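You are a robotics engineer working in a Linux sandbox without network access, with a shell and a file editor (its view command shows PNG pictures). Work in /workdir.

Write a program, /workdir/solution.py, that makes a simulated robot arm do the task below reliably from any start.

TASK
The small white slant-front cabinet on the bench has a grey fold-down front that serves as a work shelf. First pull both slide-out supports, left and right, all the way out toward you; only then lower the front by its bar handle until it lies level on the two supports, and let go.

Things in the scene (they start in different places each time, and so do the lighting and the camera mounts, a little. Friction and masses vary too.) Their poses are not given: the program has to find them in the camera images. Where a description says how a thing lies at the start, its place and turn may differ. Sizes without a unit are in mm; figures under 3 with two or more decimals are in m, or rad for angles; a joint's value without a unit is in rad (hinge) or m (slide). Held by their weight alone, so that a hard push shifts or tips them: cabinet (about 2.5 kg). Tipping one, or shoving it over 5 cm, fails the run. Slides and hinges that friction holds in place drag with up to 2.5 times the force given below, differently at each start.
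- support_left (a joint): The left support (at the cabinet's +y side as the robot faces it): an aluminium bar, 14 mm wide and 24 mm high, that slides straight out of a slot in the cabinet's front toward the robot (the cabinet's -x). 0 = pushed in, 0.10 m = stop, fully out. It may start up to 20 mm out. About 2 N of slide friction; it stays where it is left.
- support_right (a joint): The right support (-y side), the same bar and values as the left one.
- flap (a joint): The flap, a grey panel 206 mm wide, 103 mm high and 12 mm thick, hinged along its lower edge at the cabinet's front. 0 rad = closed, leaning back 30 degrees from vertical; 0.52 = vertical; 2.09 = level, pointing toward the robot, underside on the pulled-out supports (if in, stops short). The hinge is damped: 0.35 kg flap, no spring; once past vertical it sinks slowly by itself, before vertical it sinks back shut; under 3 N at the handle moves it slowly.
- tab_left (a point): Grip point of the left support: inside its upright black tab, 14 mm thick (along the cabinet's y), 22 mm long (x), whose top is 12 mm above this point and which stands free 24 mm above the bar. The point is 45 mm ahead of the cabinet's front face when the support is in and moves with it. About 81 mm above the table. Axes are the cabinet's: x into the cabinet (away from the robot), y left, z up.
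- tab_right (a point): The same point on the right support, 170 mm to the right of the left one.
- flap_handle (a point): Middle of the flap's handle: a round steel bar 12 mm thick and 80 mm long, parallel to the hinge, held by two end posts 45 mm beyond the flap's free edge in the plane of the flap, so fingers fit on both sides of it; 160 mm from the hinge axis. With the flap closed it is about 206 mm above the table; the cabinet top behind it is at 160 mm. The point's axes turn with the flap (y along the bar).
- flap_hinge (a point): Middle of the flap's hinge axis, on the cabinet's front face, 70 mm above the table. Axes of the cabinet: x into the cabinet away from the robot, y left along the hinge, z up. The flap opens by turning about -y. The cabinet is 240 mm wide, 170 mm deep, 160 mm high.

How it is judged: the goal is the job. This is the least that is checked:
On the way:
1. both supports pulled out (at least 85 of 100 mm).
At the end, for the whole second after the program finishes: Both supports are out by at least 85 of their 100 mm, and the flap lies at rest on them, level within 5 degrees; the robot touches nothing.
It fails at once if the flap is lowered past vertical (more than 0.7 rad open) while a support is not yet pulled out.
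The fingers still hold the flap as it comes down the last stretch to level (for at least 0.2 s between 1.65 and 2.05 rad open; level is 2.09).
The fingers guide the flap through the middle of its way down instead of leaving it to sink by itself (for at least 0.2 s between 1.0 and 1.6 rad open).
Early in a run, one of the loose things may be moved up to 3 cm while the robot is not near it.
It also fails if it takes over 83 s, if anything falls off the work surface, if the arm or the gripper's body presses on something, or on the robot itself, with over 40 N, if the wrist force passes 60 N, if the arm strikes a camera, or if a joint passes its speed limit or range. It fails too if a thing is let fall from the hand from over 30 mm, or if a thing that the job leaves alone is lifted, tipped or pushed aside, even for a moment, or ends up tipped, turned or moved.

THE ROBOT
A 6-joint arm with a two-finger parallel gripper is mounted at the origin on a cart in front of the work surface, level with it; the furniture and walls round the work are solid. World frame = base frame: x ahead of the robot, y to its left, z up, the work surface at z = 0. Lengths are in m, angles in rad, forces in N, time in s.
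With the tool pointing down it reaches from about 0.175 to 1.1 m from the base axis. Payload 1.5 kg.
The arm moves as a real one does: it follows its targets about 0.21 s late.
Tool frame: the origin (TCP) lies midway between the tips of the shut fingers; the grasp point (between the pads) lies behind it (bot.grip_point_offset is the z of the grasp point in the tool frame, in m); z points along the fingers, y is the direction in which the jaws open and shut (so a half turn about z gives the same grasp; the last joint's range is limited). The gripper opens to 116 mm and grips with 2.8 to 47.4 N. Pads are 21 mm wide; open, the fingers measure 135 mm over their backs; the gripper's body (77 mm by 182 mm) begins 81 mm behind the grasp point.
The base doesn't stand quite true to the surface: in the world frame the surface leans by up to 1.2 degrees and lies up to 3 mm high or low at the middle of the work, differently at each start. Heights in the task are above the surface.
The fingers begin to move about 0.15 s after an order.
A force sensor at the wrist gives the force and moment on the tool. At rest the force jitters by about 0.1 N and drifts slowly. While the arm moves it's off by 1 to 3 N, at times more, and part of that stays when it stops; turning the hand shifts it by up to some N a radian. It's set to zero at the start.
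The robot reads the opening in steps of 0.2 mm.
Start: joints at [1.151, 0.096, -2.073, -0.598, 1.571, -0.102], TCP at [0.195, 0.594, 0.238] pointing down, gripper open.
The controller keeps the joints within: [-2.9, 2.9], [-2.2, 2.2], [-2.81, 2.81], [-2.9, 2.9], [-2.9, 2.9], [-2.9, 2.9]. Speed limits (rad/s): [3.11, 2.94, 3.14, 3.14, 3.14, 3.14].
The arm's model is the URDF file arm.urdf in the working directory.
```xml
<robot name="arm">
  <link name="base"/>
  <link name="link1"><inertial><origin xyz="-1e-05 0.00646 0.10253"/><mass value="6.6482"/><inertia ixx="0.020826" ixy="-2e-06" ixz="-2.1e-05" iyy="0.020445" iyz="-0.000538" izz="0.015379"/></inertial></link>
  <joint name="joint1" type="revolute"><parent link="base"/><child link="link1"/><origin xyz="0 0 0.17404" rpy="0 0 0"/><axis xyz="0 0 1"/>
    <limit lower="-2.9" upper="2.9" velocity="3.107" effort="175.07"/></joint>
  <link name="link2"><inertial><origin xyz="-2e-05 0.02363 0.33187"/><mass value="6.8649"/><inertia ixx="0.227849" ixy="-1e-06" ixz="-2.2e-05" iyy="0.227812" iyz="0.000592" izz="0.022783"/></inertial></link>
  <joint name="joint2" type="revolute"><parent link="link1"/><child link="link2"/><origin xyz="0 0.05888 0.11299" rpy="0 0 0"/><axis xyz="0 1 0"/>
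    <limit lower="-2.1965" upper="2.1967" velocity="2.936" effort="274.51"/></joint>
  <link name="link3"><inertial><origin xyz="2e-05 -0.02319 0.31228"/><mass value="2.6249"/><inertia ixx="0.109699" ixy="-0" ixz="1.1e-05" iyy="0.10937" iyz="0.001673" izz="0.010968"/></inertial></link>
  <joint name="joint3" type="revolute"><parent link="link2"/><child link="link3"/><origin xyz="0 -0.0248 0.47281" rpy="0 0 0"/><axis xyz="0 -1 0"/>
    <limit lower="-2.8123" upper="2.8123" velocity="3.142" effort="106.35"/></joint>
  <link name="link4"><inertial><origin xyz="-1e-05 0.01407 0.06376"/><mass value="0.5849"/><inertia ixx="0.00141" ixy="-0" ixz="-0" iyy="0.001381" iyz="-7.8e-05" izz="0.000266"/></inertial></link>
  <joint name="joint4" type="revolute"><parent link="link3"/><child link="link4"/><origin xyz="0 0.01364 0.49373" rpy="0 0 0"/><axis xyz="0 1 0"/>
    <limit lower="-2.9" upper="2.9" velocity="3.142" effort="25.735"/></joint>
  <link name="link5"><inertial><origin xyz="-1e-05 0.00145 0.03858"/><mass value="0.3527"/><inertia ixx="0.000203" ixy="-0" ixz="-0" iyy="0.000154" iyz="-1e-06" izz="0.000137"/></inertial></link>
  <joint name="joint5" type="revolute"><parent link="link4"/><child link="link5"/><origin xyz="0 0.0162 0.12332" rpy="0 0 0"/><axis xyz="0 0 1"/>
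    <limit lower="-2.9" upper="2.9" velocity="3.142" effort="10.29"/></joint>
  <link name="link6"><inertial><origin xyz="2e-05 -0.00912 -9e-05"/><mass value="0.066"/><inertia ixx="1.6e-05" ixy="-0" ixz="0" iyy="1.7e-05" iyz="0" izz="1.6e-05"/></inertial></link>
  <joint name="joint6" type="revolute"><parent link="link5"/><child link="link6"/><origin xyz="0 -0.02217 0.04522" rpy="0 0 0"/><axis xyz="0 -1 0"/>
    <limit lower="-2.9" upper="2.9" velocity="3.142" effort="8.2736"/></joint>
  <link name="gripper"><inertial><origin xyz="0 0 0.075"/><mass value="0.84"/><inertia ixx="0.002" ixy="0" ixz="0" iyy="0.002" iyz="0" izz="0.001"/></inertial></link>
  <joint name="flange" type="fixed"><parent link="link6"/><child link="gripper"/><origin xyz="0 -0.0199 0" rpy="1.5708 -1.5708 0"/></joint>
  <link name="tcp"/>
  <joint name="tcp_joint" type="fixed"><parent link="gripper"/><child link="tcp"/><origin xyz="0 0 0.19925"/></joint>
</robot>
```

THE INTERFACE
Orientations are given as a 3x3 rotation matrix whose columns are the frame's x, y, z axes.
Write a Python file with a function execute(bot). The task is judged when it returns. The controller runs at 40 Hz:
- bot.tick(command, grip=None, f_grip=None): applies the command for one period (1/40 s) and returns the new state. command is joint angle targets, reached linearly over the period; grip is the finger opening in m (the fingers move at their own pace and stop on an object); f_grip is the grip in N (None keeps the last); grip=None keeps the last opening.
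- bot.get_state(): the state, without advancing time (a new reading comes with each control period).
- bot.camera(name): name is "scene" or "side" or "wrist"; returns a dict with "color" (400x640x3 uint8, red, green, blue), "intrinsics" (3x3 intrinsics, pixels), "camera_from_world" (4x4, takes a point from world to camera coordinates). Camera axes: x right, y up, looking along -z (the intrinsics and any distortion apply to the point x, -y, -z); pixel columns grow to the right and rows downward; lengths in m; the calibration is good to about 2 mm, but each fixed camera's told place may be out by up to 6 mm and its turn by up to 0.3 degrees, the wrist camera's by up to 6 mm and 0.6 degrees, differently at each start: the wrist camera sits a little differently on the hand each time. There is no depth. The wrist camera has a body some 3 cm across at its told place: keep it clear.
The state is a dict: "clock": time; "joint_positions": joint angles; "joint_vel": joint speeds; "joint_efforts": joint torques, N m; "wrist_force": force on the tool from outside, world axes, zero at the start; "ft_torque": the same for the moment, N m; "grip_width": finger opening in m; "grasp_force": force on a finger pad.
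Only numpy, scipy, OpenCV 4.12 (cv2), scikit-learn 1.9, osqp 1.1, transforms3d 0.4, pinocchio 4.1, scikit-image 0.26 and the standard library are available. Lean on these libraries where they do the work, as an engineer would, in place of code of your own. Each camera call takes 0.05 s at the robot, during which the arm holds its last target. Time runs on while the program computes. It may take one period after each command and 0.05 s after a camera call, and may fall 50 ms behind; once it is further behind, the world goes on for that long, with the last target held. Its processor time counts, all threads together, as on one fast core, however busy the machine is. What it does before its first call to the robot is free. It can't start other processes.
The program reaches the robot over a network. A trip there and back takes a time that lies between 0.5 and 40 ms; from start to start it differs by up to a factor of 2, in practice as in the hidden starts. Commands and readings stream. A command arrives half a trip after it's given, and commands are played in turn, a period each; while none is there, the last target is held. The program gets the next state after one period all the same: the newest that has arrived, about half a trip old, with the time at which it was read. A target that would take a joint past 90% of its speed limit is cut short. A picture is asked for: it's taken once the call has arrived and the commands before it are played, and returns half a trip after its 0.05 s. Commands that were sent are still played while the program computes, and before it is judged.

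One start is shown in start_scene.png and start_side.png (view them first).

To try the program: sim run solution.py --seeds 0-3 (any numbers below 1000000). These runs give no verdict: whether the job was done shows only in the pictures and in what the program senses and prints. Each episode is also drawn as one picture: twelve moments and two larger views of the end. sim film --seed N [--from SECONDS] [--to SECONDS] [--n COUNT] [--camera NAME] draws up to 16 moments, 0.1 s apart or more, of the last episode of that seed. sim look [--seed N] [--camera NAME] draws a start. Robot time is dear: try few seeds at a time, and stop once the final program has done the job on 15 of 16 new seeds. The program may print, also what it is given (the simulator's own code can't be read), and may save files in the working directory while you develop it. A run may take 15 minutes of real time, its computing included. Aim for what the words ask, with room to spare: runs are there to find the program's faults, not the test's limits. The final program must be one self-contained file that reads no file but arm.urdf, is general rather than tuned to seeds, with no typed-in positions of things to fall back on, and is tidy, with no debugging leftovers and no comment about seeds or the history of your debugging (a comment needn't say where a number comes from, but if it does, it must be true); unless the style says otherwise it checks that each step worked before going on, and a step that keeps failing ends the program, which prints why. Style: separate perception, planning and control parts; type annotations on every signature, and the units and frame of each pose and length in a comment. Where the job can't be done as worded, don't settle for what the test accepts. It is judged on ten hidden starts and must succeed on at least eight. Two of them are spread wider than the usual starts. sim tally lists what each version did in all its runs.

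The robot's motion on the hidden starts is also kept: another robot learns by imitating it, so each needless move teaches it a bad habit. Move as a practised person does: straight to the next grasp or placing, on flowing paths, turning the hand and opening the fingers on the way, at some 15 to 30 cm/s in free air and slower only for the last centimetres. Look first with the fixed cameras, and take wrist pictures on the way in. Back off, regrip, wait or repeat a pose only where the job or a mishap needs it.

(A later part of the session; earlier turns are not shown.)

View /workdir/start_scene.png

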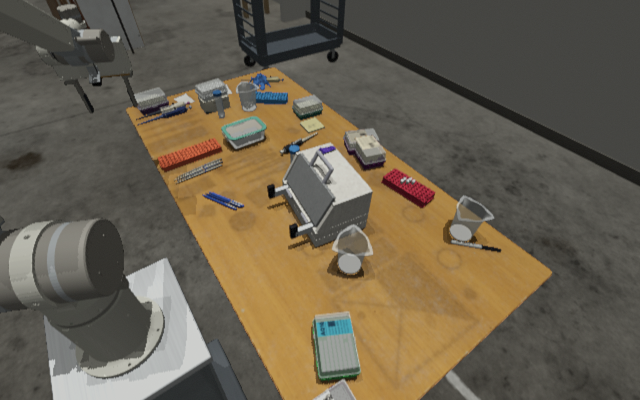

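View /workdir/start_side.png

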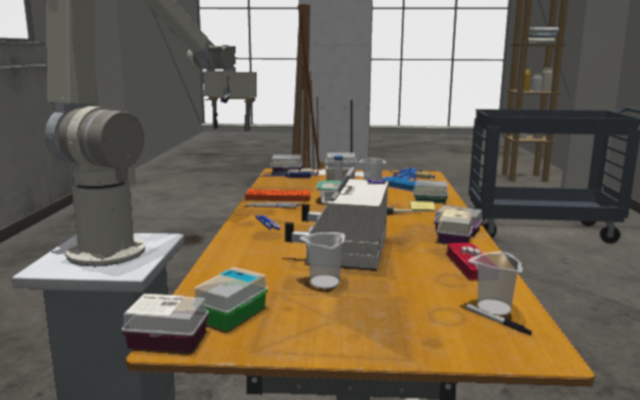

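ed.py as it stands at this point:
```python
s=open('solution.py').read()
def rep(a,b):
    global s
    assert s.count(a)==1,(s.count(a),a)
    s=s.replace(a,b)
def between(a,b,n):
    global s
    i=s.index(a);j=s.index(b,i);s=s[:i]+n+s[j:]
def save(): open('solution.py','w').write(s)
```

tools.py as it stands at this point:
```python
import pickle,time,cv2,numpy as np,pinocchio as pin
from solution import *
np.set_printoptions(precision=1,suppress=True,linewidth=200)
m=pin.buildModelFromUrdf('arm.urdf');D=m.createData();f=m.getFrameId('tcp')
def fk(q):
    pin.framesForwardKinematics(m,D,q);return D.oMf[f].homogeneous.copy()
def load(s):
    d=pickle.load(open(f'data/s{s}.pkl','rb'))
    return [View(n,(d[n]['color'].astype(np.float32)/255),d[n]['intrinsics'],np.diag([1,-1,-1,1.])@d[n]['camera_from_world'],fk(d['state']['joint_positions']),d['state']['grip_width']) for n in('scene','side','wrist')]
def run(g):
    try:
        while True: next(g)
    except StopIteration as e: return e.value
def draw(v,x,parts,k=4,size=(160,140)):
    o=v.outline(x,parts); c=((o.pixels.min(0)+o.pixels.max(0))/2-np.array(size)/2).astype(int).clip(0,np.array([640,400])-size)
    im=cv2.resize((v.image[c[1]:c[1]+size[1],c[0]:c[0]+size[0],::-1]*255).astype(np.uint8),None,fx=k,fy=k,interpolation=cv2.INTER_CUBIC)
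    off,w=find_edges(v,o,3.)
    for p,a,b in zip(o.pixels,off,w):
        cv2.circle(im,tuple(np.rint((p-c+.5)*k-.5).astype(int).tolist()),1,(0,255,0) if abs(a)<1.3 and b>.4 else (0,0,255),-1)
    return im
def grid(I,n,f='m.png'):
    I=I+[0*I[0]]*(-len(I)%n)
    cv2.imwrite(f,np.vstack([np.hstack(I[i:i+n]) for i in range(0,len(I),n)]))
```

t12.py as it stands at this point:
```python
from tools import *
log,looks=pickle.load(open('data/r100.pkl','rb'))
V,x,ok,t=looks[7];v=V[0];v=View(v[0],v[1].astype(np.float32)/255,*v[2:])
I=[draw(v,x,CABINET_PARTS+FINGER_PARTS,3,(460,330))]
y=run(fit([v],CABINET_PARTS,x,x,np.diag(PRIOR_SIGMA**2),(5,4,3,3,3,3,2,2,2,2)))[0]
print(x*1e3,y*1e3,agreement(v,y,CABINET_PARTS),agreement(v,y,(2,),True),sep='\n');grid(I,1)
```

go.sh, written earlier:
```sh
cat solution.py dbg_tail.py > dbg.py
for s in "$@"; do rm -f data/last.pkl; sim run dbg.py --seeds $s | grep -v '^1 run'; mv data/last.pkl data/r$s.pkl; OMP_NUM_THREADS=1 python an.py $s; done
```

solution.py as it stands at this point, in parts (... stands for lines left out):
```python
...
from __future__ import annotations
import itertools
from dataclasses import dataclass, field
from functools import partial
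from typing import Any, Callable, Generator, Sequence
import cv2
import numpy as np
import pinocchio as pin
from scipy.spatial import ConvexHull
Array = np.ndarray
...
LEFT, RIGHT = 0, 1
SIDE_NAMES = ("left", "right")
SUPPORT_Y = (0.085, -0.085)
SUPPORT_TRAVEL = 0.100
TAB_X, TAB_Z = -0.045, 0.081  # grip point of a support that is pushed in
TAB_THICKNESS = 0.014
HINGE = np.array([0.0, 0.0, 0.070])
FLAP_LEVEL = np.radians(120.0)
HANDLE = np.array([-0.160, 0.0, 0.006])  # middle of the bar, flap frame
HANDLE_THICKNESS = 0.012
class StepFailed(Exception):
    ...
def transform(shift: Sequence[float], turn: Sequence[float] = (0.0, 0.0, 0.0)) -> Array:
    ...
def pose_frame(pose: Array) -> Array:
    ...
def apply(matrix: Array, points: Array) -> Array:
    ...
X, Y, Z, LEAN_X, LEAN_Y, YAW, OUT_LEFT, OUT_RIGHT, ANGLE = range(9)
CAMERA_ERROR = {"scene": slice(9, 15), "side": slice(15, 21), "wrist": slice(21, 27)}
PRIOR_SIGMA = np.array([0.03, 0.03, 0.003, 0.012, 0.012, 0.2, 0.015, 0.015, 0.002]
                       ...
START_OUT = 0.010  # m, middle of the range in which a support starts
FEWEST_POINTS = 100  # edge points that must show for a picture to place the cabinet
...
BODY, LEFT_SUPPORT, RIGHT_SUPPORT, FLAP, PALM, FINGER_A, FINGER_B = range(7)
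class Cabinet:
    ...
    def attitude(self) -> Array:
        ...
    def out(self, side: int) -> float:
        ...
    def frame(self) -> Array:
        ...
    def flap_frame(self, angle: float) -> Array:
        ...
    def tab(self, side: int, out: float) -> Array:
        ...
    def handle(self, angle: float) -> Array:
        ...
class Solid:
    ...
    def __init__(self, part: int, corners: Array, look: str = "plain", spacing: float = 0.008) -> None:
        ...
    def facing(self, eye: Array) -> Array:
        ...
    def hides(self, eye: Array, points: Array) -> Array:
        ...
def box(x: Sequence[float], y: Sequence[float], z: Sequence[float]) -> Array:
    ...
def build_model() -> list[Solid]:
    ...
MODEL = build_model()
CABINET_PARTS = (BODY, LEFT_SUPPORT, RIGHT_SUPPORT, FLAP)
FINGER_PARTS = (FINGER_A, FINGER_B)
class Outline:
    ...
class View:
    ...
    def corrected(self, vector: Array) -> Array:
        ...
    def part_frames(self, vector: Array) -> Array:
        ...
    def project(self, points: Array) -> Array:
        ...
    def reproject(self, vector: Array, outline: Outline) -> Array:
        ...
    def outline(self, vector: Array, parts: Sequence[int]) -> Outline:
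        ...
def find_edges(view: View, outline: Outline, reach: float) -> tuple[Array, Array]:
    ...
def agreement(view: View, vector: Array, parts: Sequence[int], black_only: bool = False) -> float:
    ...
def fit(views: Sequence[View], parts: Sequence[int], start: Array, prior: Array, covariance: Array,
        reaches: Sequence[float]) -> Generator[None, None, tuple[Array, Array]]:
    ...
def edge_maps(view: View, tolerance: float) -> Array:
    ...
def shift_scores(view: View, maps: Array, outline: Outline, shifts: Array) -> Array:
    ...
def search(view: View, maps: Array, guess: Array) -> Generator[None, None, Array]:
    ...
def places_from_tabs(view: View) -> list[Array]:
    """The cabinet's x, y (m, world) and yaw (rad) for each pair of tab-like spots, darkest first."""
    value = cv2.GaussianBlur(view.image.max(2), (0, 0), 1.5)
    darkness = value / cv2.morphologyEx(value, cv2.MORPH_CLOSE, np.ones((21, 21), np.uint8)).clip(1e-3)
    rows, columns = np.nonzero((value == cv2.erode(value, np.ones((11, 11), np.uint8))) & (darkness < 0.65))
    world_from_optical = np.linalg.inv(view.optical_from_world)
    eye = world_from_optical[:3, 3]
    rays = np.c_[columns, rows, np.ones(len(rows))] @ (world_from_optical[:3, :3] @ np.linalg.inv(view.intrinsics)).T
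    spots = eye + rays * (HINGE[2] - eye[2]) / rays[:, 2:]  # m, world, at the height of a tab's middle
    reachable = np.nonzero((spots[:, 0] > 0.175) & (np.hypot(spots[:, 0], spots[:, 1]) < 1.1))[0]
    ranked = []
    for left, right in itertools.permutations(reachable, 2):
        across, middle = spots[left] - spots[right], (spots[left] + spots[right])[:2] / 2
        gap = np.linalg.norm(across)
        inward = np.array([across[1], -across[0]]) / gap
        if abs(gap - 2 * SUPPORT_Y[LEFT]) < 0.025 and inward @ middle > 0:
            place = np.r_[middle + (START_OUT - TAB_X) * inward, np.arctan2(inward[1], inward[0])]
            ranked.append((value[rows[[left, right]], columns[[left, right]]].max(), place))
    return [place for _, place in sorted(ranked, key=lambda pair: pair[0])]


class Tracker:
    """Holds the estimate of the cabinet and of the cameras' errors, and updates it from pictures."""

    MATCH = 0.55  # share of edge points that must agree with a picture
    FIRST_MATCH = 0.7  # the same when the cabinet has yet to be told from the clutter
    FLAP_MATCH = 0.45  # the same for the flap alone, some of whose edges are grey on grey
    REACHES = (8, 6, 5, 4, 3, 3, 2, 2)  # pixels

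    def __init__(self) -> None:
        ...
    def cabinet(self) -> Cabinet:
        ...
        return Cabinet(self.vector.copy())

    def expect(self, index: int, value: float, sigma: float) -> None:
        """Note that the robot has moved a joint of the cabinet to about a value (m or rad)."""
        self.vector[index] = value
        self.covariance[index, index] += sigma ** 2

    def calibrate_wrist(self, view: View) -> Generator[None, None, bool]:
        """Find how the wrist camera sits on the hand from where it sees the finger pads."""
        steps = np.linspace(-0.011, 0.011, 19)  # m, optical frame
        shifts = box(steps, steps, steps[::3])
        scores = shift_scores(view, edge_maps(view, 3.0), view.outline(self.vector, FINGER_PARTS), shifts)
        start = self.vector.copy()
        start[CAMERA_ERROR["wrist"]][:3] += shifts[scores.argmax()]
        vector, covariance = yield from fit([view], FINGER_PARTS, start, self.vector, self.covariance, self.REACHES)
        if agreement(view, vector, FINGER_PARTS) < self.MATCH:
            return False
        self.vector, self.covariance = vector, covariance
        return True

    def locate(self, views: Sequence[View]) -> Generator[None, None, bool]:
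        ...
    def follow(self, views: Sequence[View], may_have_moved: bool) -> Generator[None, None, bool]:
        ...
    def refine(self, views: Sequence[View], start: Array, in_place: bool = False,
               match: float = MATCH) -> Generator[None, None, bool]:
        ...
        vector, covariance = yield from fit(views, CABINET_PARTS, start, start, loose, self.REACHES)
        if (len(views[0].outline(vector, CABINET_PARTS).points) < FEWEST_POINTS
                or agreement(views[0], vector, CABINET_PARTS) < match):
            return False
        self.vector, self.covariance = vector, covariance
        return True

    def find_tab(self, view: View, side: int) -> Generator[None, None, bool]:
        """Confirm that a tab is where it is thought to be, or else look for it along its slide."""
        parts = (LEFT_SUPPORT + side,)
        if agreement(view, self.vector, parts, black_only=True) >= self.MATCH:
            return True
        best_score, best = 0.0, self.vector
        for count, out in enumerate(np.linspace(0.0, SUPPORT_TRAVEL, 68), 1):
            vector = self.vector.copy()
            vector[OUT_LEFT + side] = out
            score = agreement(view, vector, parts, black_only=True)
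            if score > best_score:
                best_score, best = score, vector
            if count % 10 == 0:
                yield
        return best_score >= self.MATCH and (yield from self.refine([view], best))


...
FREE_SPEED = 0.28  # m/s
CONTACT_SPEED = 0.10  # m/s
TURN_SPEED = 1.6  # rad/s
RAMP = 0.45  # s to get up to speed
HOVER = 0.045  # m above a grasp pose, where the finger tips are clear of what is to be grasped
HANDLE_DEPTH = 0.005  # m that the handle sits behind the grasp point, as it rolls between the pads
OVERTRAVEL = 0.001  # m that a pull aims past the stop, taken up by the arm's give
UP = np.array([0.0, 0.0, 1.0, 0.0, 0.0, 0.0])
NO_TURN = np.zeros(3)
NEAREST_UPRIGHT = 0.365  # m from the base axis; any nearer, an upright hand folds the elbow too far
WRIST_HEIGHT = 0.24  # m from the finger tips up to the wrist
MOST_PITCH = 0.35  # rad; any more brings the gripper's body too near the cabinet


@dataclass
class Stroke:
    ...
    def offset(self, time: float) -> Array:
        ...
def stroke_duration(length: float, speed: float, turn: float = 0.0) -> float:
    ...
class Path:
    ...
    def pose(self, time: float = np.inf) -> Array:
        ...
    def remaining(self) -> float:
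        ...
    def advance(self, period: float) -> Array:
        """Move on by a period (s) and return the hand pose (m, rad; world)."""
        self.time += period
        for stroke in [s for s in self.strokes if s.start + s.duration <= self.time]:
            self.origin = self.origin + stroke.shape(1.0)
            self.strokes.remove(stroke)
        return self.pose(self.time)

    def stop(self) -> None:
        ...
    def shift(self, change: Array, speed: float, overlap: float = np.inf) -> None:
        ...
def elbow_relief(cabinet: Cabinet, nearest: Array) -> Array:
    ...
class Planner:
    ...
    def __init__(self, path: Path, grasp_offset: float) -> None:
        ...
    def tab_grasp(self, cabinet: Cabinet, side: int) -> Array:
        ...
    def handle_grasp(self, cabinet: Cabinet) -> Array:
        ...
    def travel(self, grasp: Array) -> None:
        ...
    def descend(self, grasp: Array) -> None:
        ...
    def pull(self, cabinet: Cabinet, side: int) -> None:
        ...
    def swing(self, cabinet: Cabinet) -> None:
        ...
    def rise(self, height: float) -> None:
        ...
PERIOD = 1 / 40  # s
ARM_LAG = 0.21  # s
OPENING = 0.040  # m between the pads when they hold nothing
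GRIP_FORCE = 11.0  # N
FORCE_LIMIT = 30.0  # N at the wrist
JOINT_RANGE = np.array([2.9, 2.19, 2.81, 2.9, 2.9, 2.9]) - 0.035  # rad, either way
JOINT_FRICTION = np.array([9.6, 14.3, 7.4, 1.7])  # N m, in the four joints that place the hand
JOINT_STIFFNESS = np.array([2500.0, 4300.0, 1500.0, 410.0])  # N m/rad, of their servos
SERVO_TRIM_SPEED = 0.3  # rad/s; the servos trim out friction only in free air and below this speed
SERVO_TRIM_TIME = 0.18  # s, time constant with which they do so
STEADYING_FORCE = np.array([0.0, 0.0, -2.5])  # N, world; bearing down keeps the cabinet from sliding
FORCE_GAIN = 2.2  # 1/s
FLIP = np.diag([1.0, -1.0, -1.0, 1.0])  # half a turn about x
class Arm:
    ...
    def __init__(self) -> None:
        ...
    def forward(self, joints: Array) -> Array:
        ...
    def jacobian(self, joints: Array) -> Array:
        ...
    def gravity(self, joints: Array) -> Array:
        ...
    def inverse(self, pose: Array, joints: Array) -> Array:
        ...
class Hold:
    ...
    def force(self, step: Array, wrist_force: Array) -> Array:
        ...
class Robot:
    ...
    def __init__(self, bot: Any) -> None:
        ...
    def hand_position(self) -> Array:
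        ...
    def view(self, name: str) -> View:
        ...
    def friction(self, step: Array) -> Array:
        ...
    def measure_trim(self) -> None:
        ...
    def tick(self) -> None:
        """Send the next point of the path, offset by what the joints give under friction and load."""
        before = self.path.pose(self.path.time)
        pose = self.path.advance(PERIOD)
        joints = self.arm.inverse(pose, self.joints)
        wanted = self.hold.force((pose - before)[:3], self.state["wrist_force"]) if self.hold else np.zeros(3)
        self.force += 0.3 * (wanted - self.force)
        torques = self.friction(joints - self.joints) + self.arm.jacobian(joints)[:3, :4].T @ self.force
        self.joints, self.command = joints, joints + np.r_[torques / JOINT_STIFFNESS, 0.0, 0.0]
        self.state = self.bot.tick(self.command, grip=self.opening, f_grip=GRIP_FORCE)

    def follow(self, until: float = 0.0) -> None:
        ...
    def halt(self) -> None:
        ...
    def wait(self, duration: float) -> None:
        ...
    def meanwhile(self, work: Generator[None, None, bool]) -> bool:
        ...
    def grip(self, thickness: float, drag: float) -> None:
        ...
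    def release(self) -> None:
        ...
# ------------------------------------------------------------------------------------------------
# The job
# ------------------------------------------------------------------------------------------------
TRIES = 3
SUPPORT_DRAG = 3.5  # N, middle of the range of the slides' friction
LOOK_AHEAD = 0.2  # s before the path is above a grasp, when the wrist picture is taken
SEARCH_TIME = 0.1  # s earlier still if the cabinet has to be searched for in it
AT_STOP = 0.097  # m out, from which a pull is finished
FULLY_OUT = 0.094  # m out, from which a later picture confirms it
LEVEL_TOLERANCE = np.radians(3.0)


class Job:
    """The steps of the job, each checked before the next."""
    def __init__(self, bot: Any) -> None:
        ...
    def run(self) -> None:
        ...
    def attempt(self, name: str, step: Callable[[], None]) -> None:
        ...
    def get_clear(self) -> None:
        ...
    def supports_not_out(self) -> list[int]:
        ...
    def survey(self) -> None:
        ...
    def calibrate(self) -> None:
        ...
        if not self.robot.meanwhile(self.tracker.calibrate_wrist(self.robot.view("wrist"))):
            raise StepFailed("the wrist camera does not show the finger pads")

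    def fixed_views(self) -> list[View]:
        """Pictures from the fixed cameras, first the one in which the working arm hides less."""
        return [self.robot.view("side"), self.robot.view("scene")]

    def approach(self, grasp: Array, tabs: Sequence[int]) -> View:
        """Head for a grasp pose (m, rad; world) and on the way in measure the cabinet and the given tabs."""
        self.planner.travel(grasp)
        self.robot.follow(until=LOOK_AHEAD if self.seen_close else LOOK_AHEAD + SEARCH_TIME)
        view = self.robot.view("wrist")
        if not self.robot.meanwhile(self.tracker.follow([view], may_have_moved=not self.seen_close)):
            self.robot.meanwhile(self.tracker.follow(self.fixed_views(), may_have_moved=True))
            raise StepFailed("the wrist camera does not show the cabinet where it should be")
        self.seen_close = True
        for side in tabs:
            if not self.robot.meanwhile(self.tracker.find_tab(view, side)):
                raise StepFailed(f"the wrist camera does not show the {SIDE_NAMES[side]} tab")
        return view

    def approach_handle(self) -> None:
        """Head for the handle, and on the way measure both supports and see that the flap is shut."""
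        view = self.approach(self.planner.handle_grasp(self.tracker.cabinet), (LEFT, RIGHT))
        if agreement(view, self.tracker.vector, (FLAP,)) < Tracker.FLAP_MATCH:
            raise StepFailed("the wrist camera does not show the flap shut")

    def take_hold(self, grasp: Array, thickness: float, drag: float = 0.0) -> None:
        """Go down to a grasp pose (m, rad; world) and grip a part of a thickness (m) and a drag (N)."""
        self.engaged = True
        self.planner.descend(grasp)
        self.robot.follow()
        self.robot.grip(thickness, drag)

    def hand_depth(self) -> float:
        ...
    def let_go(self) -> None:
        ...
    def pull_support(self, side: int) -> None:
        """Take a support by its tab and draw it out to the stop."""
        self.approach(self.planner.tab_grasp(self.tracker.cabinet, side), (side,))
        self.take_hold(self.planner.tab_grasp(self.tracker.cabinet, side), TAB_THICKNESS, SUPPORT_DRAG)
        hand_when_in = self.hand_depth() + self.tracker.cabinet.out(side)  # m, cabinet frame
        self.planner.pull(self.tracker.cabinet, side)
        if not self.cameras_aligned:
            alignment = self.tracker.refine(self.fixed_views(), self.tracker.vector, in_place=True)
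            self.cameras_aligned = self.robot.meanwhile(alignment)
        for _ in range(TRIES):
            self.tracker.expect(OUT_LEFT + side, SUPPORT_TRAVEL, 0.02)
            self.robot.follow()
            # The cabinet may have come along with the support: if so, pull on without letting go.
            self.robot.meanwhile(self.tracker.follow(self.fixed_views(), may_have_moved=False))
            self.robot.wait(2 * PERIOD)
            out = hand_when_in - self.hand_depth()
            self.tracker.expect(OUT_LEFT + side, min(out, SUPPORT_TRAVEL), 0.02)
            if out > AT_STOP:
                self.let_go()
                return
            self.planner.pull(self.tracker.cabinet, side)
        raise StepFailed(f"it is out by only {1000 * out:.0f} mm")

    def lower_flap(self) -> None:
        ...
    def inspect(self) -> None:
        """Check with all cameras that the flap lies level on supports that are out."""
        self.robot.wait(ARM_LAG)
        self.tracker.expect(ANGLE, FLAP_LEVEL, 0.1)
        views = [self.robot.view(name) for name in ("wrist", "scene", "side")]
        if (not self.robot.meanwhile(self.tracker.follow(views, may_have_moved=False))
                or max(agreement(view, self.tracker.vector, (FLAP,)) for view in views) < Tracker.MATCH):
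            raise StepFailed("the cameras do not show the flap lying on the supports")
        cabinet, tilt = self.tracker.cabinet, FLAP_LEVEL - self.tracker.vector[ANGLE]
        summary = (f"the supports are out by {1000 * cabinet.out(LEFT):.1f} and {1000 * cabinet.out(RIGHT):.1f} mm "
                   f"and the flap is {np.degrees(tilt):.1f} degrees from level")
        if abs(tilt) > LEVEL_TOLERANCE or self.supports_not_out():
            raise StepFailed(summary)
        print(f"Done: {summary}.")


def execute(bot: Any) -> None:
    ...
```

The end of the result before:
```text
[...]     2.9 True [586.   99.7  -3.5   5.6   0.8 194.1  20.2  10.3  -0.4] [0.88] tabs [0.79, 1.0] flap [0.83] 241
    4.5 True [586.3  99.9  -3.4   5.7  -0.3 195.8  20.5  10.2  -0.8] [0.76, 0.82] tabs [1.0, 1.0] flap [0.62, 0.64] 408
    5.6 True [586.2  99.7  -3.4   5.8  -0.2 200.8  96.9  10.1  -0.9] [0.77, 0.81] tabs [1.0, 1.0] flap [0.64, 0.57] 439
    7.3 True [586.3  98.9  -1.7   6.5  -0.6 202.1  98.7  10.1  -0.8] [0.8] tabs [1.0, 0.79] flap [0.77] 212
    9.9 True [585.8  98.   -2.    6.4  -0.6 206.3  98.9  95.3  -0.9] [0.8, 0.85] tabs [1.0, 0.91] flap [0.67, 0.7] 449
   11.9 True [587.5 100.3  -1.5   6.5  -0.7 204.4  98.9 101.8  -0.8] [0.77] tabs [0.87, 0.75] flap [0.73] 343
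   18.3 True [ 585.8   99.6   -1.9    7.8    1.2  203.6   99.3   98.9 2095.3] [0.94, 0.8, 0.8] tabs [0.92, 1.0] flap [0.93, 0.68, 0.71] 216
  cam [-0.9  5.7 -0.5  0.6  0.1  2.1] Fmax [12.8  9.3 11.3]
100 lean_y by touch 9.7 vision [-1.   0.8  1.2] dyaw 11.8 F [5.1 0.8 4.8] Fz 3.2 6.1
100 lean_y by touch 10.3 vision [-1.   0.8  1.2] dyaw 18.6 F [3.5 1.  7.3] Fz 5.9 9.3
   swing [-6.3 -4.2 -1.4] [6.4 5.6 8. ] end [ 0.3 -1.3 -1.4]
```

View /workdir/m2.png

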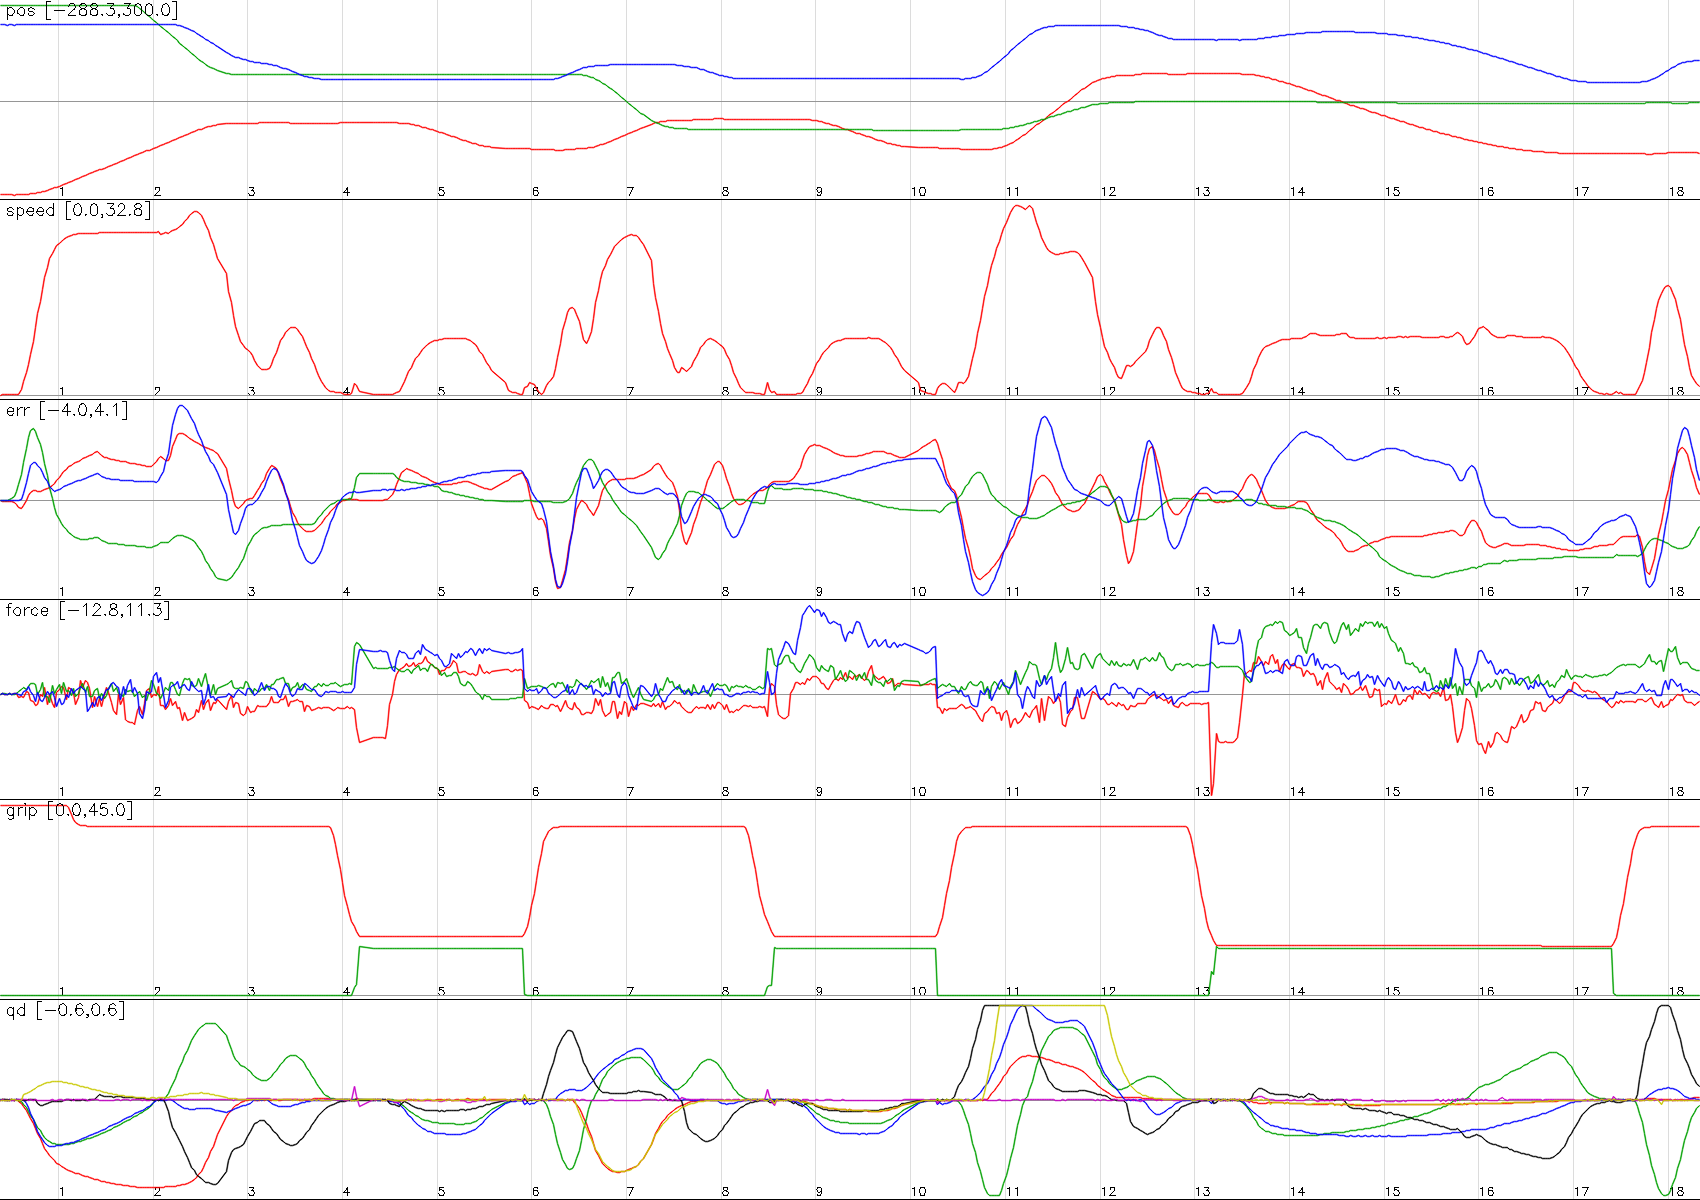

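```bash
cd /workdir; python - <<'E'
from ed import *
rep("    MATCH = 0.55","    MATCH = 0.62")
rep("FLAP_MATCH = 0.45  # the same for the flap alone, some of whose edges are grey on grey","PART_MATCH = 0.5  # the same for a single part, whose edges may be faint against what is behind it")
rep("Tracker.FLAP_MATCH","Tracker.PART_MATCH");rep("< Tracker.MATCH","< Tracker.PART_MATCH")
rep("black_only=True) >= self.MATCH","black_only=True) >= self.PART_MATCH");rep("best_score >= self.MATCH","best_score >= self.PART_MATCH")
save()
E
for r in 200-203 204-207; do sim run solution.py --seeds $r | grep -v -e drawn -e printed; done
```

```text
seed 200: ran (20.61 s, 0.12 s of it while the program computed)
  peaks (forces smoothed over 0.04 s; joint_speed as a share of its limit): {'wrist_N': 12.43, 'joint_speed': 0.61}
    Done: the supports are out by 96.4 and 99.3 mm and the flap is -0.3 degrees from level.
seed 201: ran (20.49 s, 0.17 s of it while the program computed)
  peaks (forces smoothed over 0.04 s; joint_speed as a share of its limit): {'wrist_N': 11.78, 'joint_speed': 0.48}
    Done: the supports are out by 100.9 and 100.8 mm and the flap is 0.3 degrees from level.
seed 202: ran (20.99 s, 0.15 s of it while the program computed)
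  peaks (forces smoothed over 0.04 s; joint_speed as a share of its limit): {'wrist_N': 11.49, 'joint_speed': 0.59}
    Done: the supports are out by 99.5 and 98.9 mm and the flap is -0.1 degrees from level.
seed 203: ran (20.26 s, 0.12 s of it while the program computed)
  peaks (forces smoothed over 0.04 s; joint_speed as a share of its limit): {'wrist_N': 13.5, 'joint_speed': 0.5}
    Done: the supports are out by 99.1 and 100.9 mm and the flap is -0.1 degrees from level.
4 run
seed 204: ran (20.21 s, 0.12 s of it while the program computed)
  peaks (forces smoothed over 0.04 s; joint_speed as a share of its limit): {'wrist_N': 10.64, 'joint_speed': 0.45}
    Done: the supports are out by 101.1 and 101.2 mm and the flap is -0.8 degrees from level.
seed 205: ran (20.72 s, 0.11 s of it while the program computed)
  peaks (forces smoothed over 0.04 s; joint_speed as a share of its limit): {'wrist_N': 11.04, 'joint_speed': 0.45}
    Done: the supports are out by 101.0 and 101.0 mm and the flap is -0.3 degrees from level.
seed 206: ran (20.47 s, 0.12 s of it while the program computed)
  peaks (forces smoothed over 0.04 s; joint_speed as a share of its limit): {'wrist_N': 12.27, 'joint_speed': 0.6}
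    Done: the supports are out by 99.4 and 98.7 mm and the flap is -0.6 degrees from level.
seed 207: ran (20.77 s, 0.17 s of it while the program computed)
  peaks (forces smoothed over 0.04 s; joint_speed as a share of its limit): {'wrist_N': 10.34, 'joint_speed': 0.58}
    Done: the supports are out by 99.9 and 100.3 mm and the flap is 0.1 degrees from level.
4 run
```

```bash
cd /workdir; sed -i "s/^OVERTRAVEL = 0.001 .*/OVERTRAVEL = 0.003  # m that a pull aims past the stop, to make up for the give of the arm and the pads/; s/^AT_STOP = 0.097/AT_STOP = 0.098/" solution.py; sh go.sh 200
```

```text
seed 200: ran (17.84 s, 0.12 s of it while the program computed)
  peaks (forces smoothed over 0.04 s; joint_speed as a share of its limit): {'wrist_N': 12.97, 'joint_speed': 0.61}
  printed:
    pulling out the left support: the path leaves the arm's reach
    Stopped: the path leaves the arm's reach.
seed 200 drawn, picture: /workdir/pics/film_43_200.png
    0.0 True [510.2 -18.8   1.1   3.6 -20.7  50.1   3.2   9.7   0.3] [0.93, 0.87] tabs [1.0, 0.89] flap [0.88, 0.9] 420
    3.1 True [511.8 -20.5  -2.3   2.1 -22.8  47.4   3.3   9.6   0.3] [0.94] tabs [0.96, 1.0] flap [0.97] 247
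    4.8 True [511.9 -20.4  -2.2   2.8 -23.3  47.6   3.2   9.5   0.4] [0.86, 0.95] tabs [0.88, 0.97] flap [0.88, 0.96] 364
    6.0 True [511.7 -20.8  -2.1   2.8 -23.7  51.1 100.4   9.6   0.6] [0.87, 0.94] tabs [0.84, 0.93] flap [0.88, 0.87] 403
    7.8 True [511.2 -22.2   0.7   3.4 -23.6  57.5 100.    9.5   0.7] [0.92] tabs [1.0, 0.93] flap [0.77] 203
   10.5 True [509.3 -23.   -0.1   3.7 -23.9  64.9 100.   99.4   0.8] [0.89, 0.9] tabs [0.85, 0.83] flap [0.89, 0.84] 421
   12.5 True [510.7 -20.9   1.    4.  -24.9  55.9 100.  100.9   1.3] [0.82] tabs [0.36, 0.57] flap [0.89] 332
   12.7 True [510.6 -21.    1.3   4.1 -25.1  57.8  91.2 101.    1.6] [0.83] tabs [0.88, 0.57] flap [0.89] 332
   14.3 True [509.2 -21.6  -0.4   3.8 -25.1  66.4  91.2 100.8   1.8] [0.93] tabs [0.64, 1.0] flap [0.97] 270
   16.1 True [504.  -21.4  -1.1   3.9 -24.9  77.3 100.8 100.8   2.1] [0.91, 0.91] tabs [1.0, 1.0] flap [0.87, 0.77] 463
  cam [-1.   0.   0.8 -1.2 -7.2 -8.8] Fmax [ 8.7  7.  10.6]
```

```bash
cd /workdir; cp data/r200.pkl data/r9200.pkl; cat > t12.py <<'E'
from tools import *
log,looks=pickle.load(open('data/r9200.pkl','rb'));I=[]
for i in(4,6,7,8):
    V,x,ok,t=looks[i];v=V[0];v=View(v[0],v[1].astype(np.float32)/255,*v[2:])
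    I.append(draw(v,x,(1,),4,(220,180)))
grid(I,2)
E
python t12.py
```

View /workdir/m.png

View /workdir/m2.png

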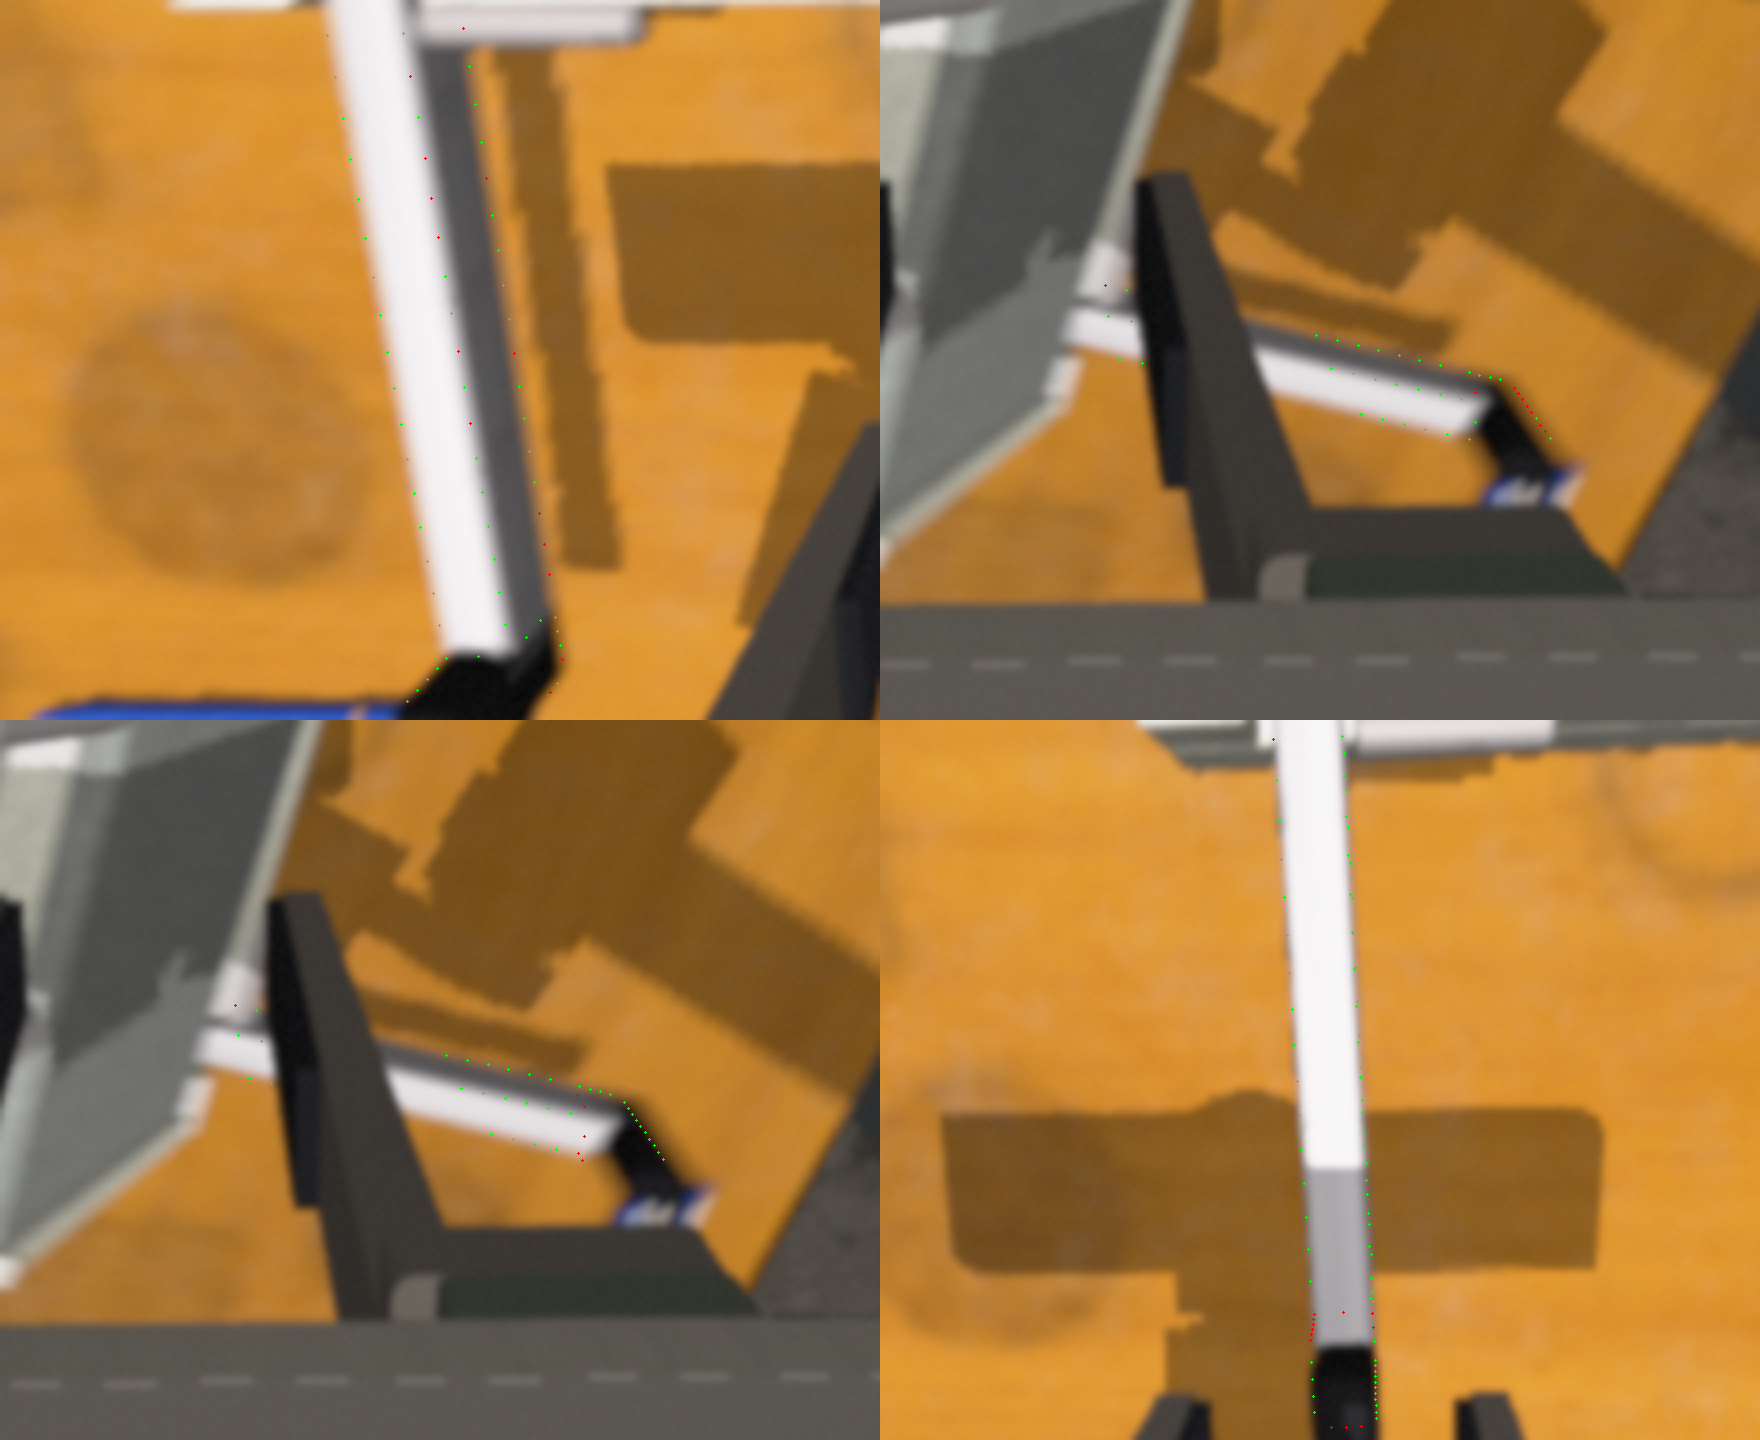

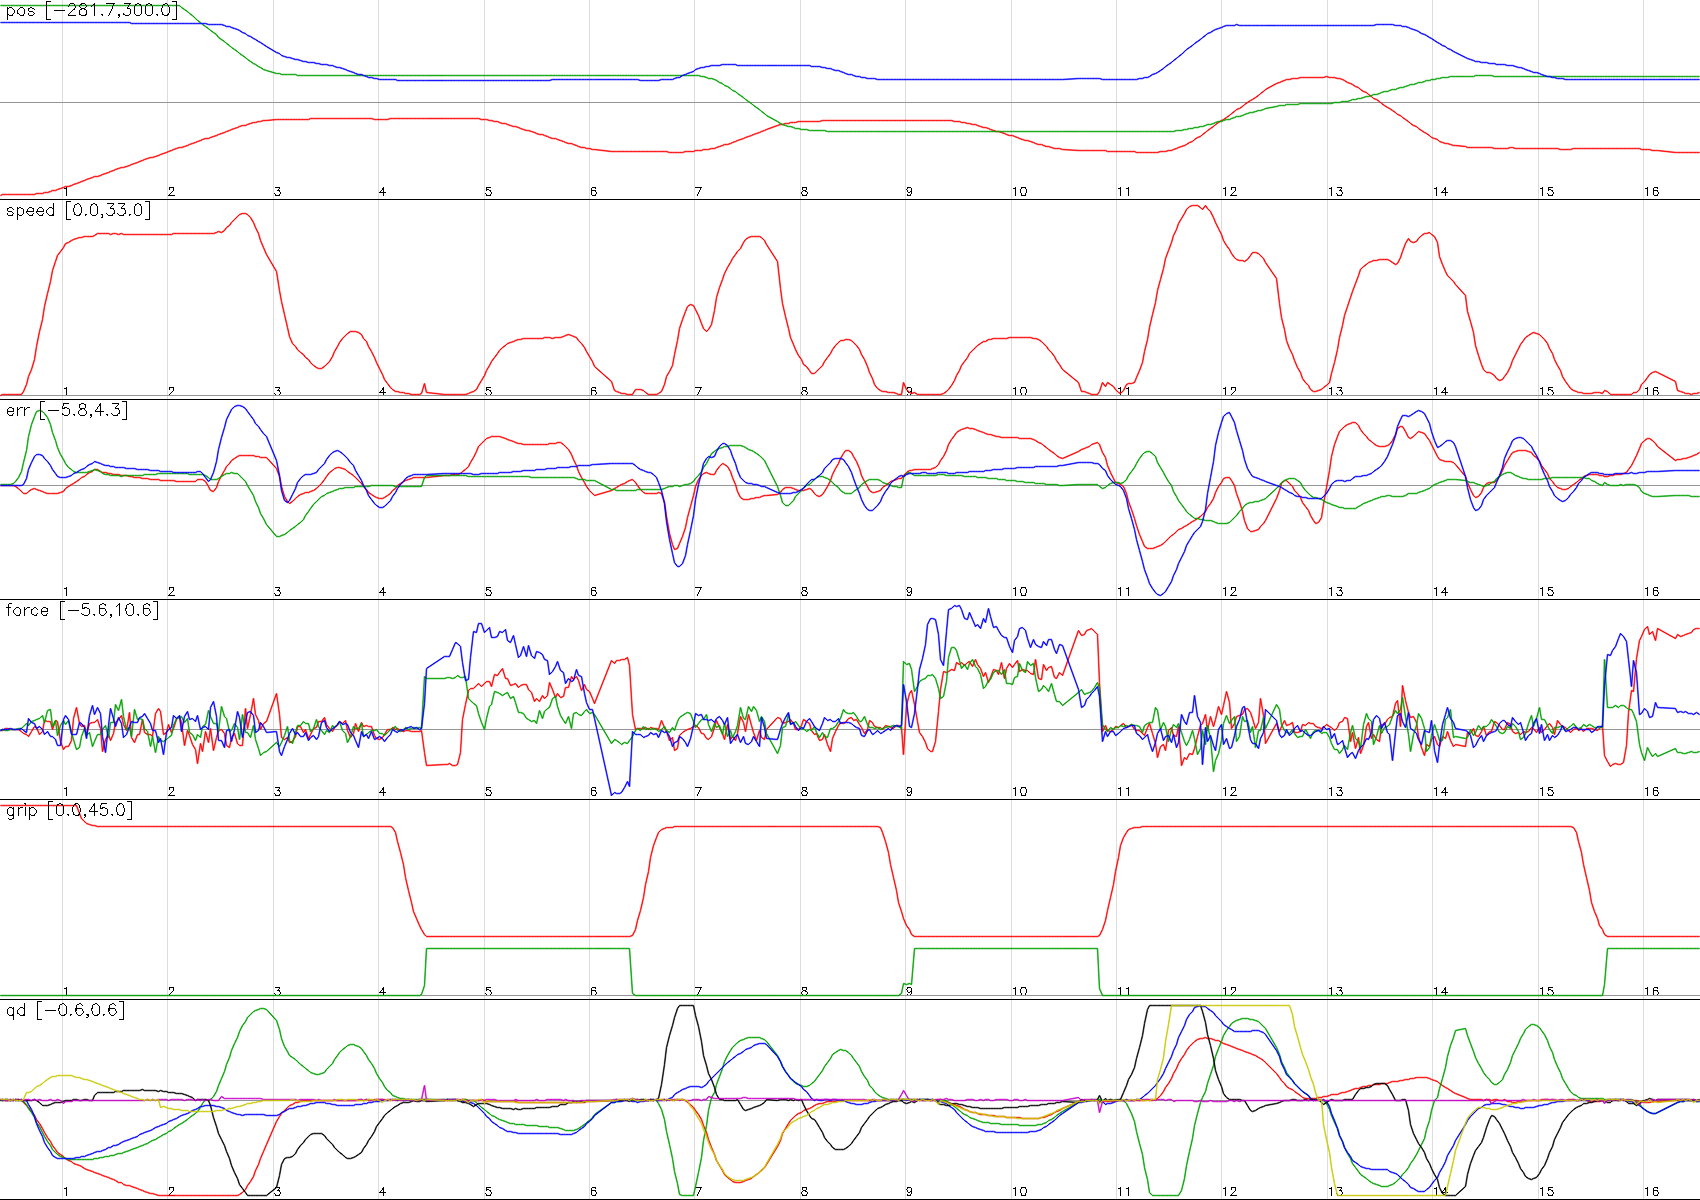

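```bash
cd /workdir; python - <<'E'
from ed import *
rep("OVERTRAVEL = 0.003","OVERTRAVEL = 0.0025");rep("NEAREST_UPRIGHT = 0.365  # m from the base axis; any nearer, an upright hand folds the elbow too far","NEAREST_UPRIGHT = 0.38  # m from the base axis; any nearer, an upright hand takes the elbow close to its limit")
rep('''        pose = self.path.advance(PERIOD)
        joints = self.arm.inverse(pose, self.joints)
''','''        pose = self.path.pose(self.path.time + PERIOD)
        joints = self.arm.inverse(pose, self.joints)
        self.path.advance(PERIOD)
''')
rep('''-> Array:
        """Move on by a period (s) and return the hand pose (m, rad; world)."""''','''-> None:
        """Move on by a period (s)."""''')
rep("            self.strokes.remove(stroke)\n        return self.pose(self.time)\n","            self.strokes.remove(stroke)\n")
rep('''    def calibrate_wrist''','''    def doubt_supports(self, sides: Sequence[int]) -> None:
        """Have the next fit measure afresh how far the given supports are out."""
        for side in sides:
            self.expect(OUT_LEFT + side, self.vector[OUT_LEFT + side], 0.01)

    def calibrate_wrist''')
rep('''    def find_tab''','''    def shows_tab(self, view: View, side: int) -> bool:
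        """Whether a picture shows a tab where it is thought to be."""
        return agreement(view, self.vector, (LEFT_SUPPORT + side,), black_only=True) >= self.PART_MATCH

    def find_tab''')
rep('''        parts = (LEFT_SUPPORT + side,)
        if agreement(view, self.vector, parts, black_only=True) >= self.PART_MATCH:''','''        if self.shows_tab(view, side):''')
rep("agreement(view, vector, parts, black_only=True)","agreement(view, vector, (LEFT_SUPPORT + side,), black_only=True)")
rep("grasp: Array, tabs: Sequence[int]) -> View","grasp: Array) -> View")
rep(" and on the way in measure the cabinet and the given tabs.","; returns the wrist picture fitted on the way in.")
between("        for side in tabs:","        return view","")
between("    def approach_handle","    def take_hold",'''    def approach_tab(self, side: int) -> None:
        """Head for a support's tab, and on the way in measure how far out it is."""
        self.tracker.doubt_supports([side])
        view = self.approach(self.planner.tab_grasp(self.tracker.cabinet, side))
        if not self.robot.meanwhile(self.tracker.find_tab(view, side)):
            raise StepFailed(f"the wrist camera does not show the {SIDE_NAMES[side]} tab")

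    def approach_handle(self) -> None:
        """Head for the handle, and on the way in see that the flap is shut and how far the supports are out."""
        view = self.approach(self.planner.handle_grasp(self.tracker.cabinet))
        if agreement(view, self.tracker.vector, (FLAP,)) < Tracker.PART_MATCH:
            raise StepFailed("the wrist camera does not show the flap shut")
        # The turning hand may blur or hide a tab, so the fixed cameras settle any doubt.
        if self.supports_not_out() or not all(self.tracker.shows_tab(view, side) for side in (LEFT, RIGHT)):
            self.measure_supports()

    def measure_supports(self) -> None:
        """Measure with the fixed cameras how far both supports are out."""
        views = self.fixed_views()
        self.tracker.doubt_supports([LEFT, RIGHT])
        if not self.robot.meanwhile(self.tracker.follow(views, may_have_moved=False)):
            raise StepFailed("the fixed cameras do not show the cabinet")
        for side in (LEFT, RIGHT):
            if not (any(self.tracker.shows_tab(view, side) for view in views)
                    or any(self.robot.meanwhile(self.tracker.find_tab(view, side)) for view in views)):
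                raise StepFailed(f"the fixed cameras do not show the {SIDE_NAMES[side]} tab")

''')
rep("        self.approach(self.planner.tab_grasp(self.tracker.cabinet, side), (side,))","        self.approach_tab(side)")
rep("min(out, SUPPORT_TRAVEL), 0.02)","min(out, SUPPORT_TRAVEL), 0.003)")
rep("        self.tracker.expect(ANGLE, FLAP_LEVEL, 0.1)\n","        self.tracker.expect(ANGLE, FLAP_LEVEL, 0.1)\n        self.tracker.doubt_supports([LEFT, RIGHT])\n")
save()
E
sh go.sh 200
# mishap test: the right support is secretly left 25 mm short
cat >> dbg_tail.py <<'E'
_p=Job.pull_support;_n=[0]
def _ps(self,side):
    global SUPPORT_TRAVEL,AT_STOP
    _n[0]+=1
    if _n[0]==2: SUPPORT_TRAVEL,AT_STOP=.073,.06
    _p(self,side);SUPPORT_TRAVEL,AT_STOP=.1,.098;self.tracker.vector[6+side]=.1
Job.pull_support=_ps
E
sh go.sh 8; cp dbg_keep.py dbg_tail.py
```

```text
seed 200: ran (20.83 s, 0.18 s of it while the program computed)
  peaks (forces smoothed over 0.04 s; joint_speed as a share of its limit): {'wrist_N': 13.11, 'joint_speed': 0.61}
  printed:
    Done: the supports are out by 100.2 and 99.7 mm and the flap is 0.1 degrees from level.
seed 200 drawn, picture: /workdir/pics/film_44_200.png
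    0.0 True [510.2 -18.8   1.1   3.6 -20.7  50.1   3.2   9.7   0.3] [0.93, 0.87] tabs [1.0, 0.89] flap [0.88, 0.9] 420
    3.1 True [511.8 -20.5  -2.3   2.5 -22.8  47.5   3.1   9.6   0.4] [0.93] tabs [0.96, 1.0] flap [0.95] 243
    4.8 True [512.  -20.4  -2.2   3.  -23.4  49.4   3.4   9.6   0.4] [0.88, 0.96] tabs [1.0, 1.0] flap [0.91, 0.96] 369
    6.0 True [512.  -20.5  -2.3   3.  -23.8  51.3 100.3   9.6   0.5] [0.88, 0.95] tabs [0.89, 1.0] flap [0.9, 0.87] 403
    7.8 True [511.1 -21.9   0.4   3.7 -23.7  57.2 100.3   9.8   0.6] [0.89] tabs [1.0, 0.89] flap [0.77] 204
   10.5 True [509.9 -22.2  -0.4   4.1 -24.1  63.1 100.3  99.    0.8] [0.89, 0.92] tabs [0.92, 0.83] flap [0.91, 0.88] 421
   12.5 True [511.4 -20.6   0.9   4.3 -25.2  57.9 100.3 101.1   1.4] [0.83] tabs [0.43, 0.54] flap [0.89] 332
   12.8 True [510.6 -22.2  -0.2   4.4 -25.6  60.  100.4 100.5   1.4] [0.89, 0.94] tabs [0.93, 1.0] flap [0.77, 0.81] 448
   19.2 True [ 509.3  -20.8   -0.3    5.5  -25.5   55.3  100.2   99.7 2093.1] [0.99, 0.9, 0.88] tabs [1.0, 1.0] flap [0.98, 0.88, 0.97] 210
  cam [-1.3  0.4  0.7  1.4 -5.3 -9.6] Fmax [ 8.6  7.6 10.8]
seed 8: ran (26.39 s, 0.28 s of it while the program computed)
  peaks (forces smoothed over 0.04 s; joint_speed as a share of its limit): {'wrist_N': 11.41, 'joint_speed': 0.48}
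  printed:
    Done: the supports are out by 101.1 and 101.4 mm and the flap is 0.5 degrees from level.
seed 8 drawn, picture: /workdir/pics/film_45_8.png
    0.0 True [ 562.   -34.5   -1.2    1.     4.3 -346.7    5.    12.4   -0.1] [0.97, 0.89] tabs [0.89, 1.0] flap [0.98, 0.82] 423
    3.3 True [ 559.1  -35.4   -2.9   -1.2    3.  -351.6    5.7   12.4    0.1] [0.94] tabs [1.0, 1.0] flap [0.96] 236
    4.9 True [ 559.4  -35.3   -2.9   -1.1    3.4 -348.7    6.1   12.4    0.2] [0.88, 0.98] tabs [0.0, 0.82] flap [0.84, 0.98] 293
    6.2 True [ 559.4  -35.4   -3.    -1.2    3.1 -346.4   98.8   12.5    0.2] [0.87, 0.98] tabs [0.47, 0.86] flap [0.82, 0.98] 335
    7.9 True [ 559.6  -36.1   -2.1   -1.     3.1 -347.9  101.    13.4    0.1] [0.96] tabs [1.0, 0.96] flap [1.0] 211
   10.3 True [ 558.9  -35.9   -2.5   -0.8    2.8 -341.8  100.9   69.9    0.2] [0.89, 0.95] tabs [0.93, 0.8] flap [0.79, 0.98] 360
   12.3 True [ 560.3  -34.8   -1.6   -1.2    0.8 -344.6  100.9  100.8    0.7] [0.84] tabs [0.93, 0.0] flap [0.88] 368
   12.6 True [ 559.5  -35.3   -2.3   -1.3    0.5 -346.5  100.7   94.8    0.7] [0.81, 0.91] tabs [0.89, 0.11] flap [0.82, 0.95] 381
   12.6 True [ 559.7  -33.5   -2.8   -1.4    0.5 -346.2  100.9   75.9    0.7] [0.88] tabs [0.86, 0.96] flap [0.79] 373
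   14.3 True [ 559.4  -35.2   -2.7   -1.1    0.6 -352.6  100.9   75.     0.9] [0.96] tabs [0.96, 1.0] flap [1.0] 255
   16.3 True [ 559.5  -35.1   -2.4   -1.1    0.5 -346.2  100.9   96.9    0.9] [0.88, 0.96] tabs [0.89, 0.88] flap [0.82, 0.97] 370
   18.4 True [ 560.6  -34.6   -1.7   -1.2   -0.1 -345.2  100.9  100.1    1. ] [0.92] tabs [0.93, 0.96] flap [0.87] 358
   24.8 True [ 559.7  -35.2   -2.    -1.1    0.4 -350.1  101.1  101.4 2085.8] [0.97, 0.92, 0.86] tabs [0.79, 0.89] flap [0.99, 0.89, 0.88] 189
  cam [-2.7  3.5 -1.8 -1.5  2.8  4.4] Fmax [16.1 10.1 11.5]
```

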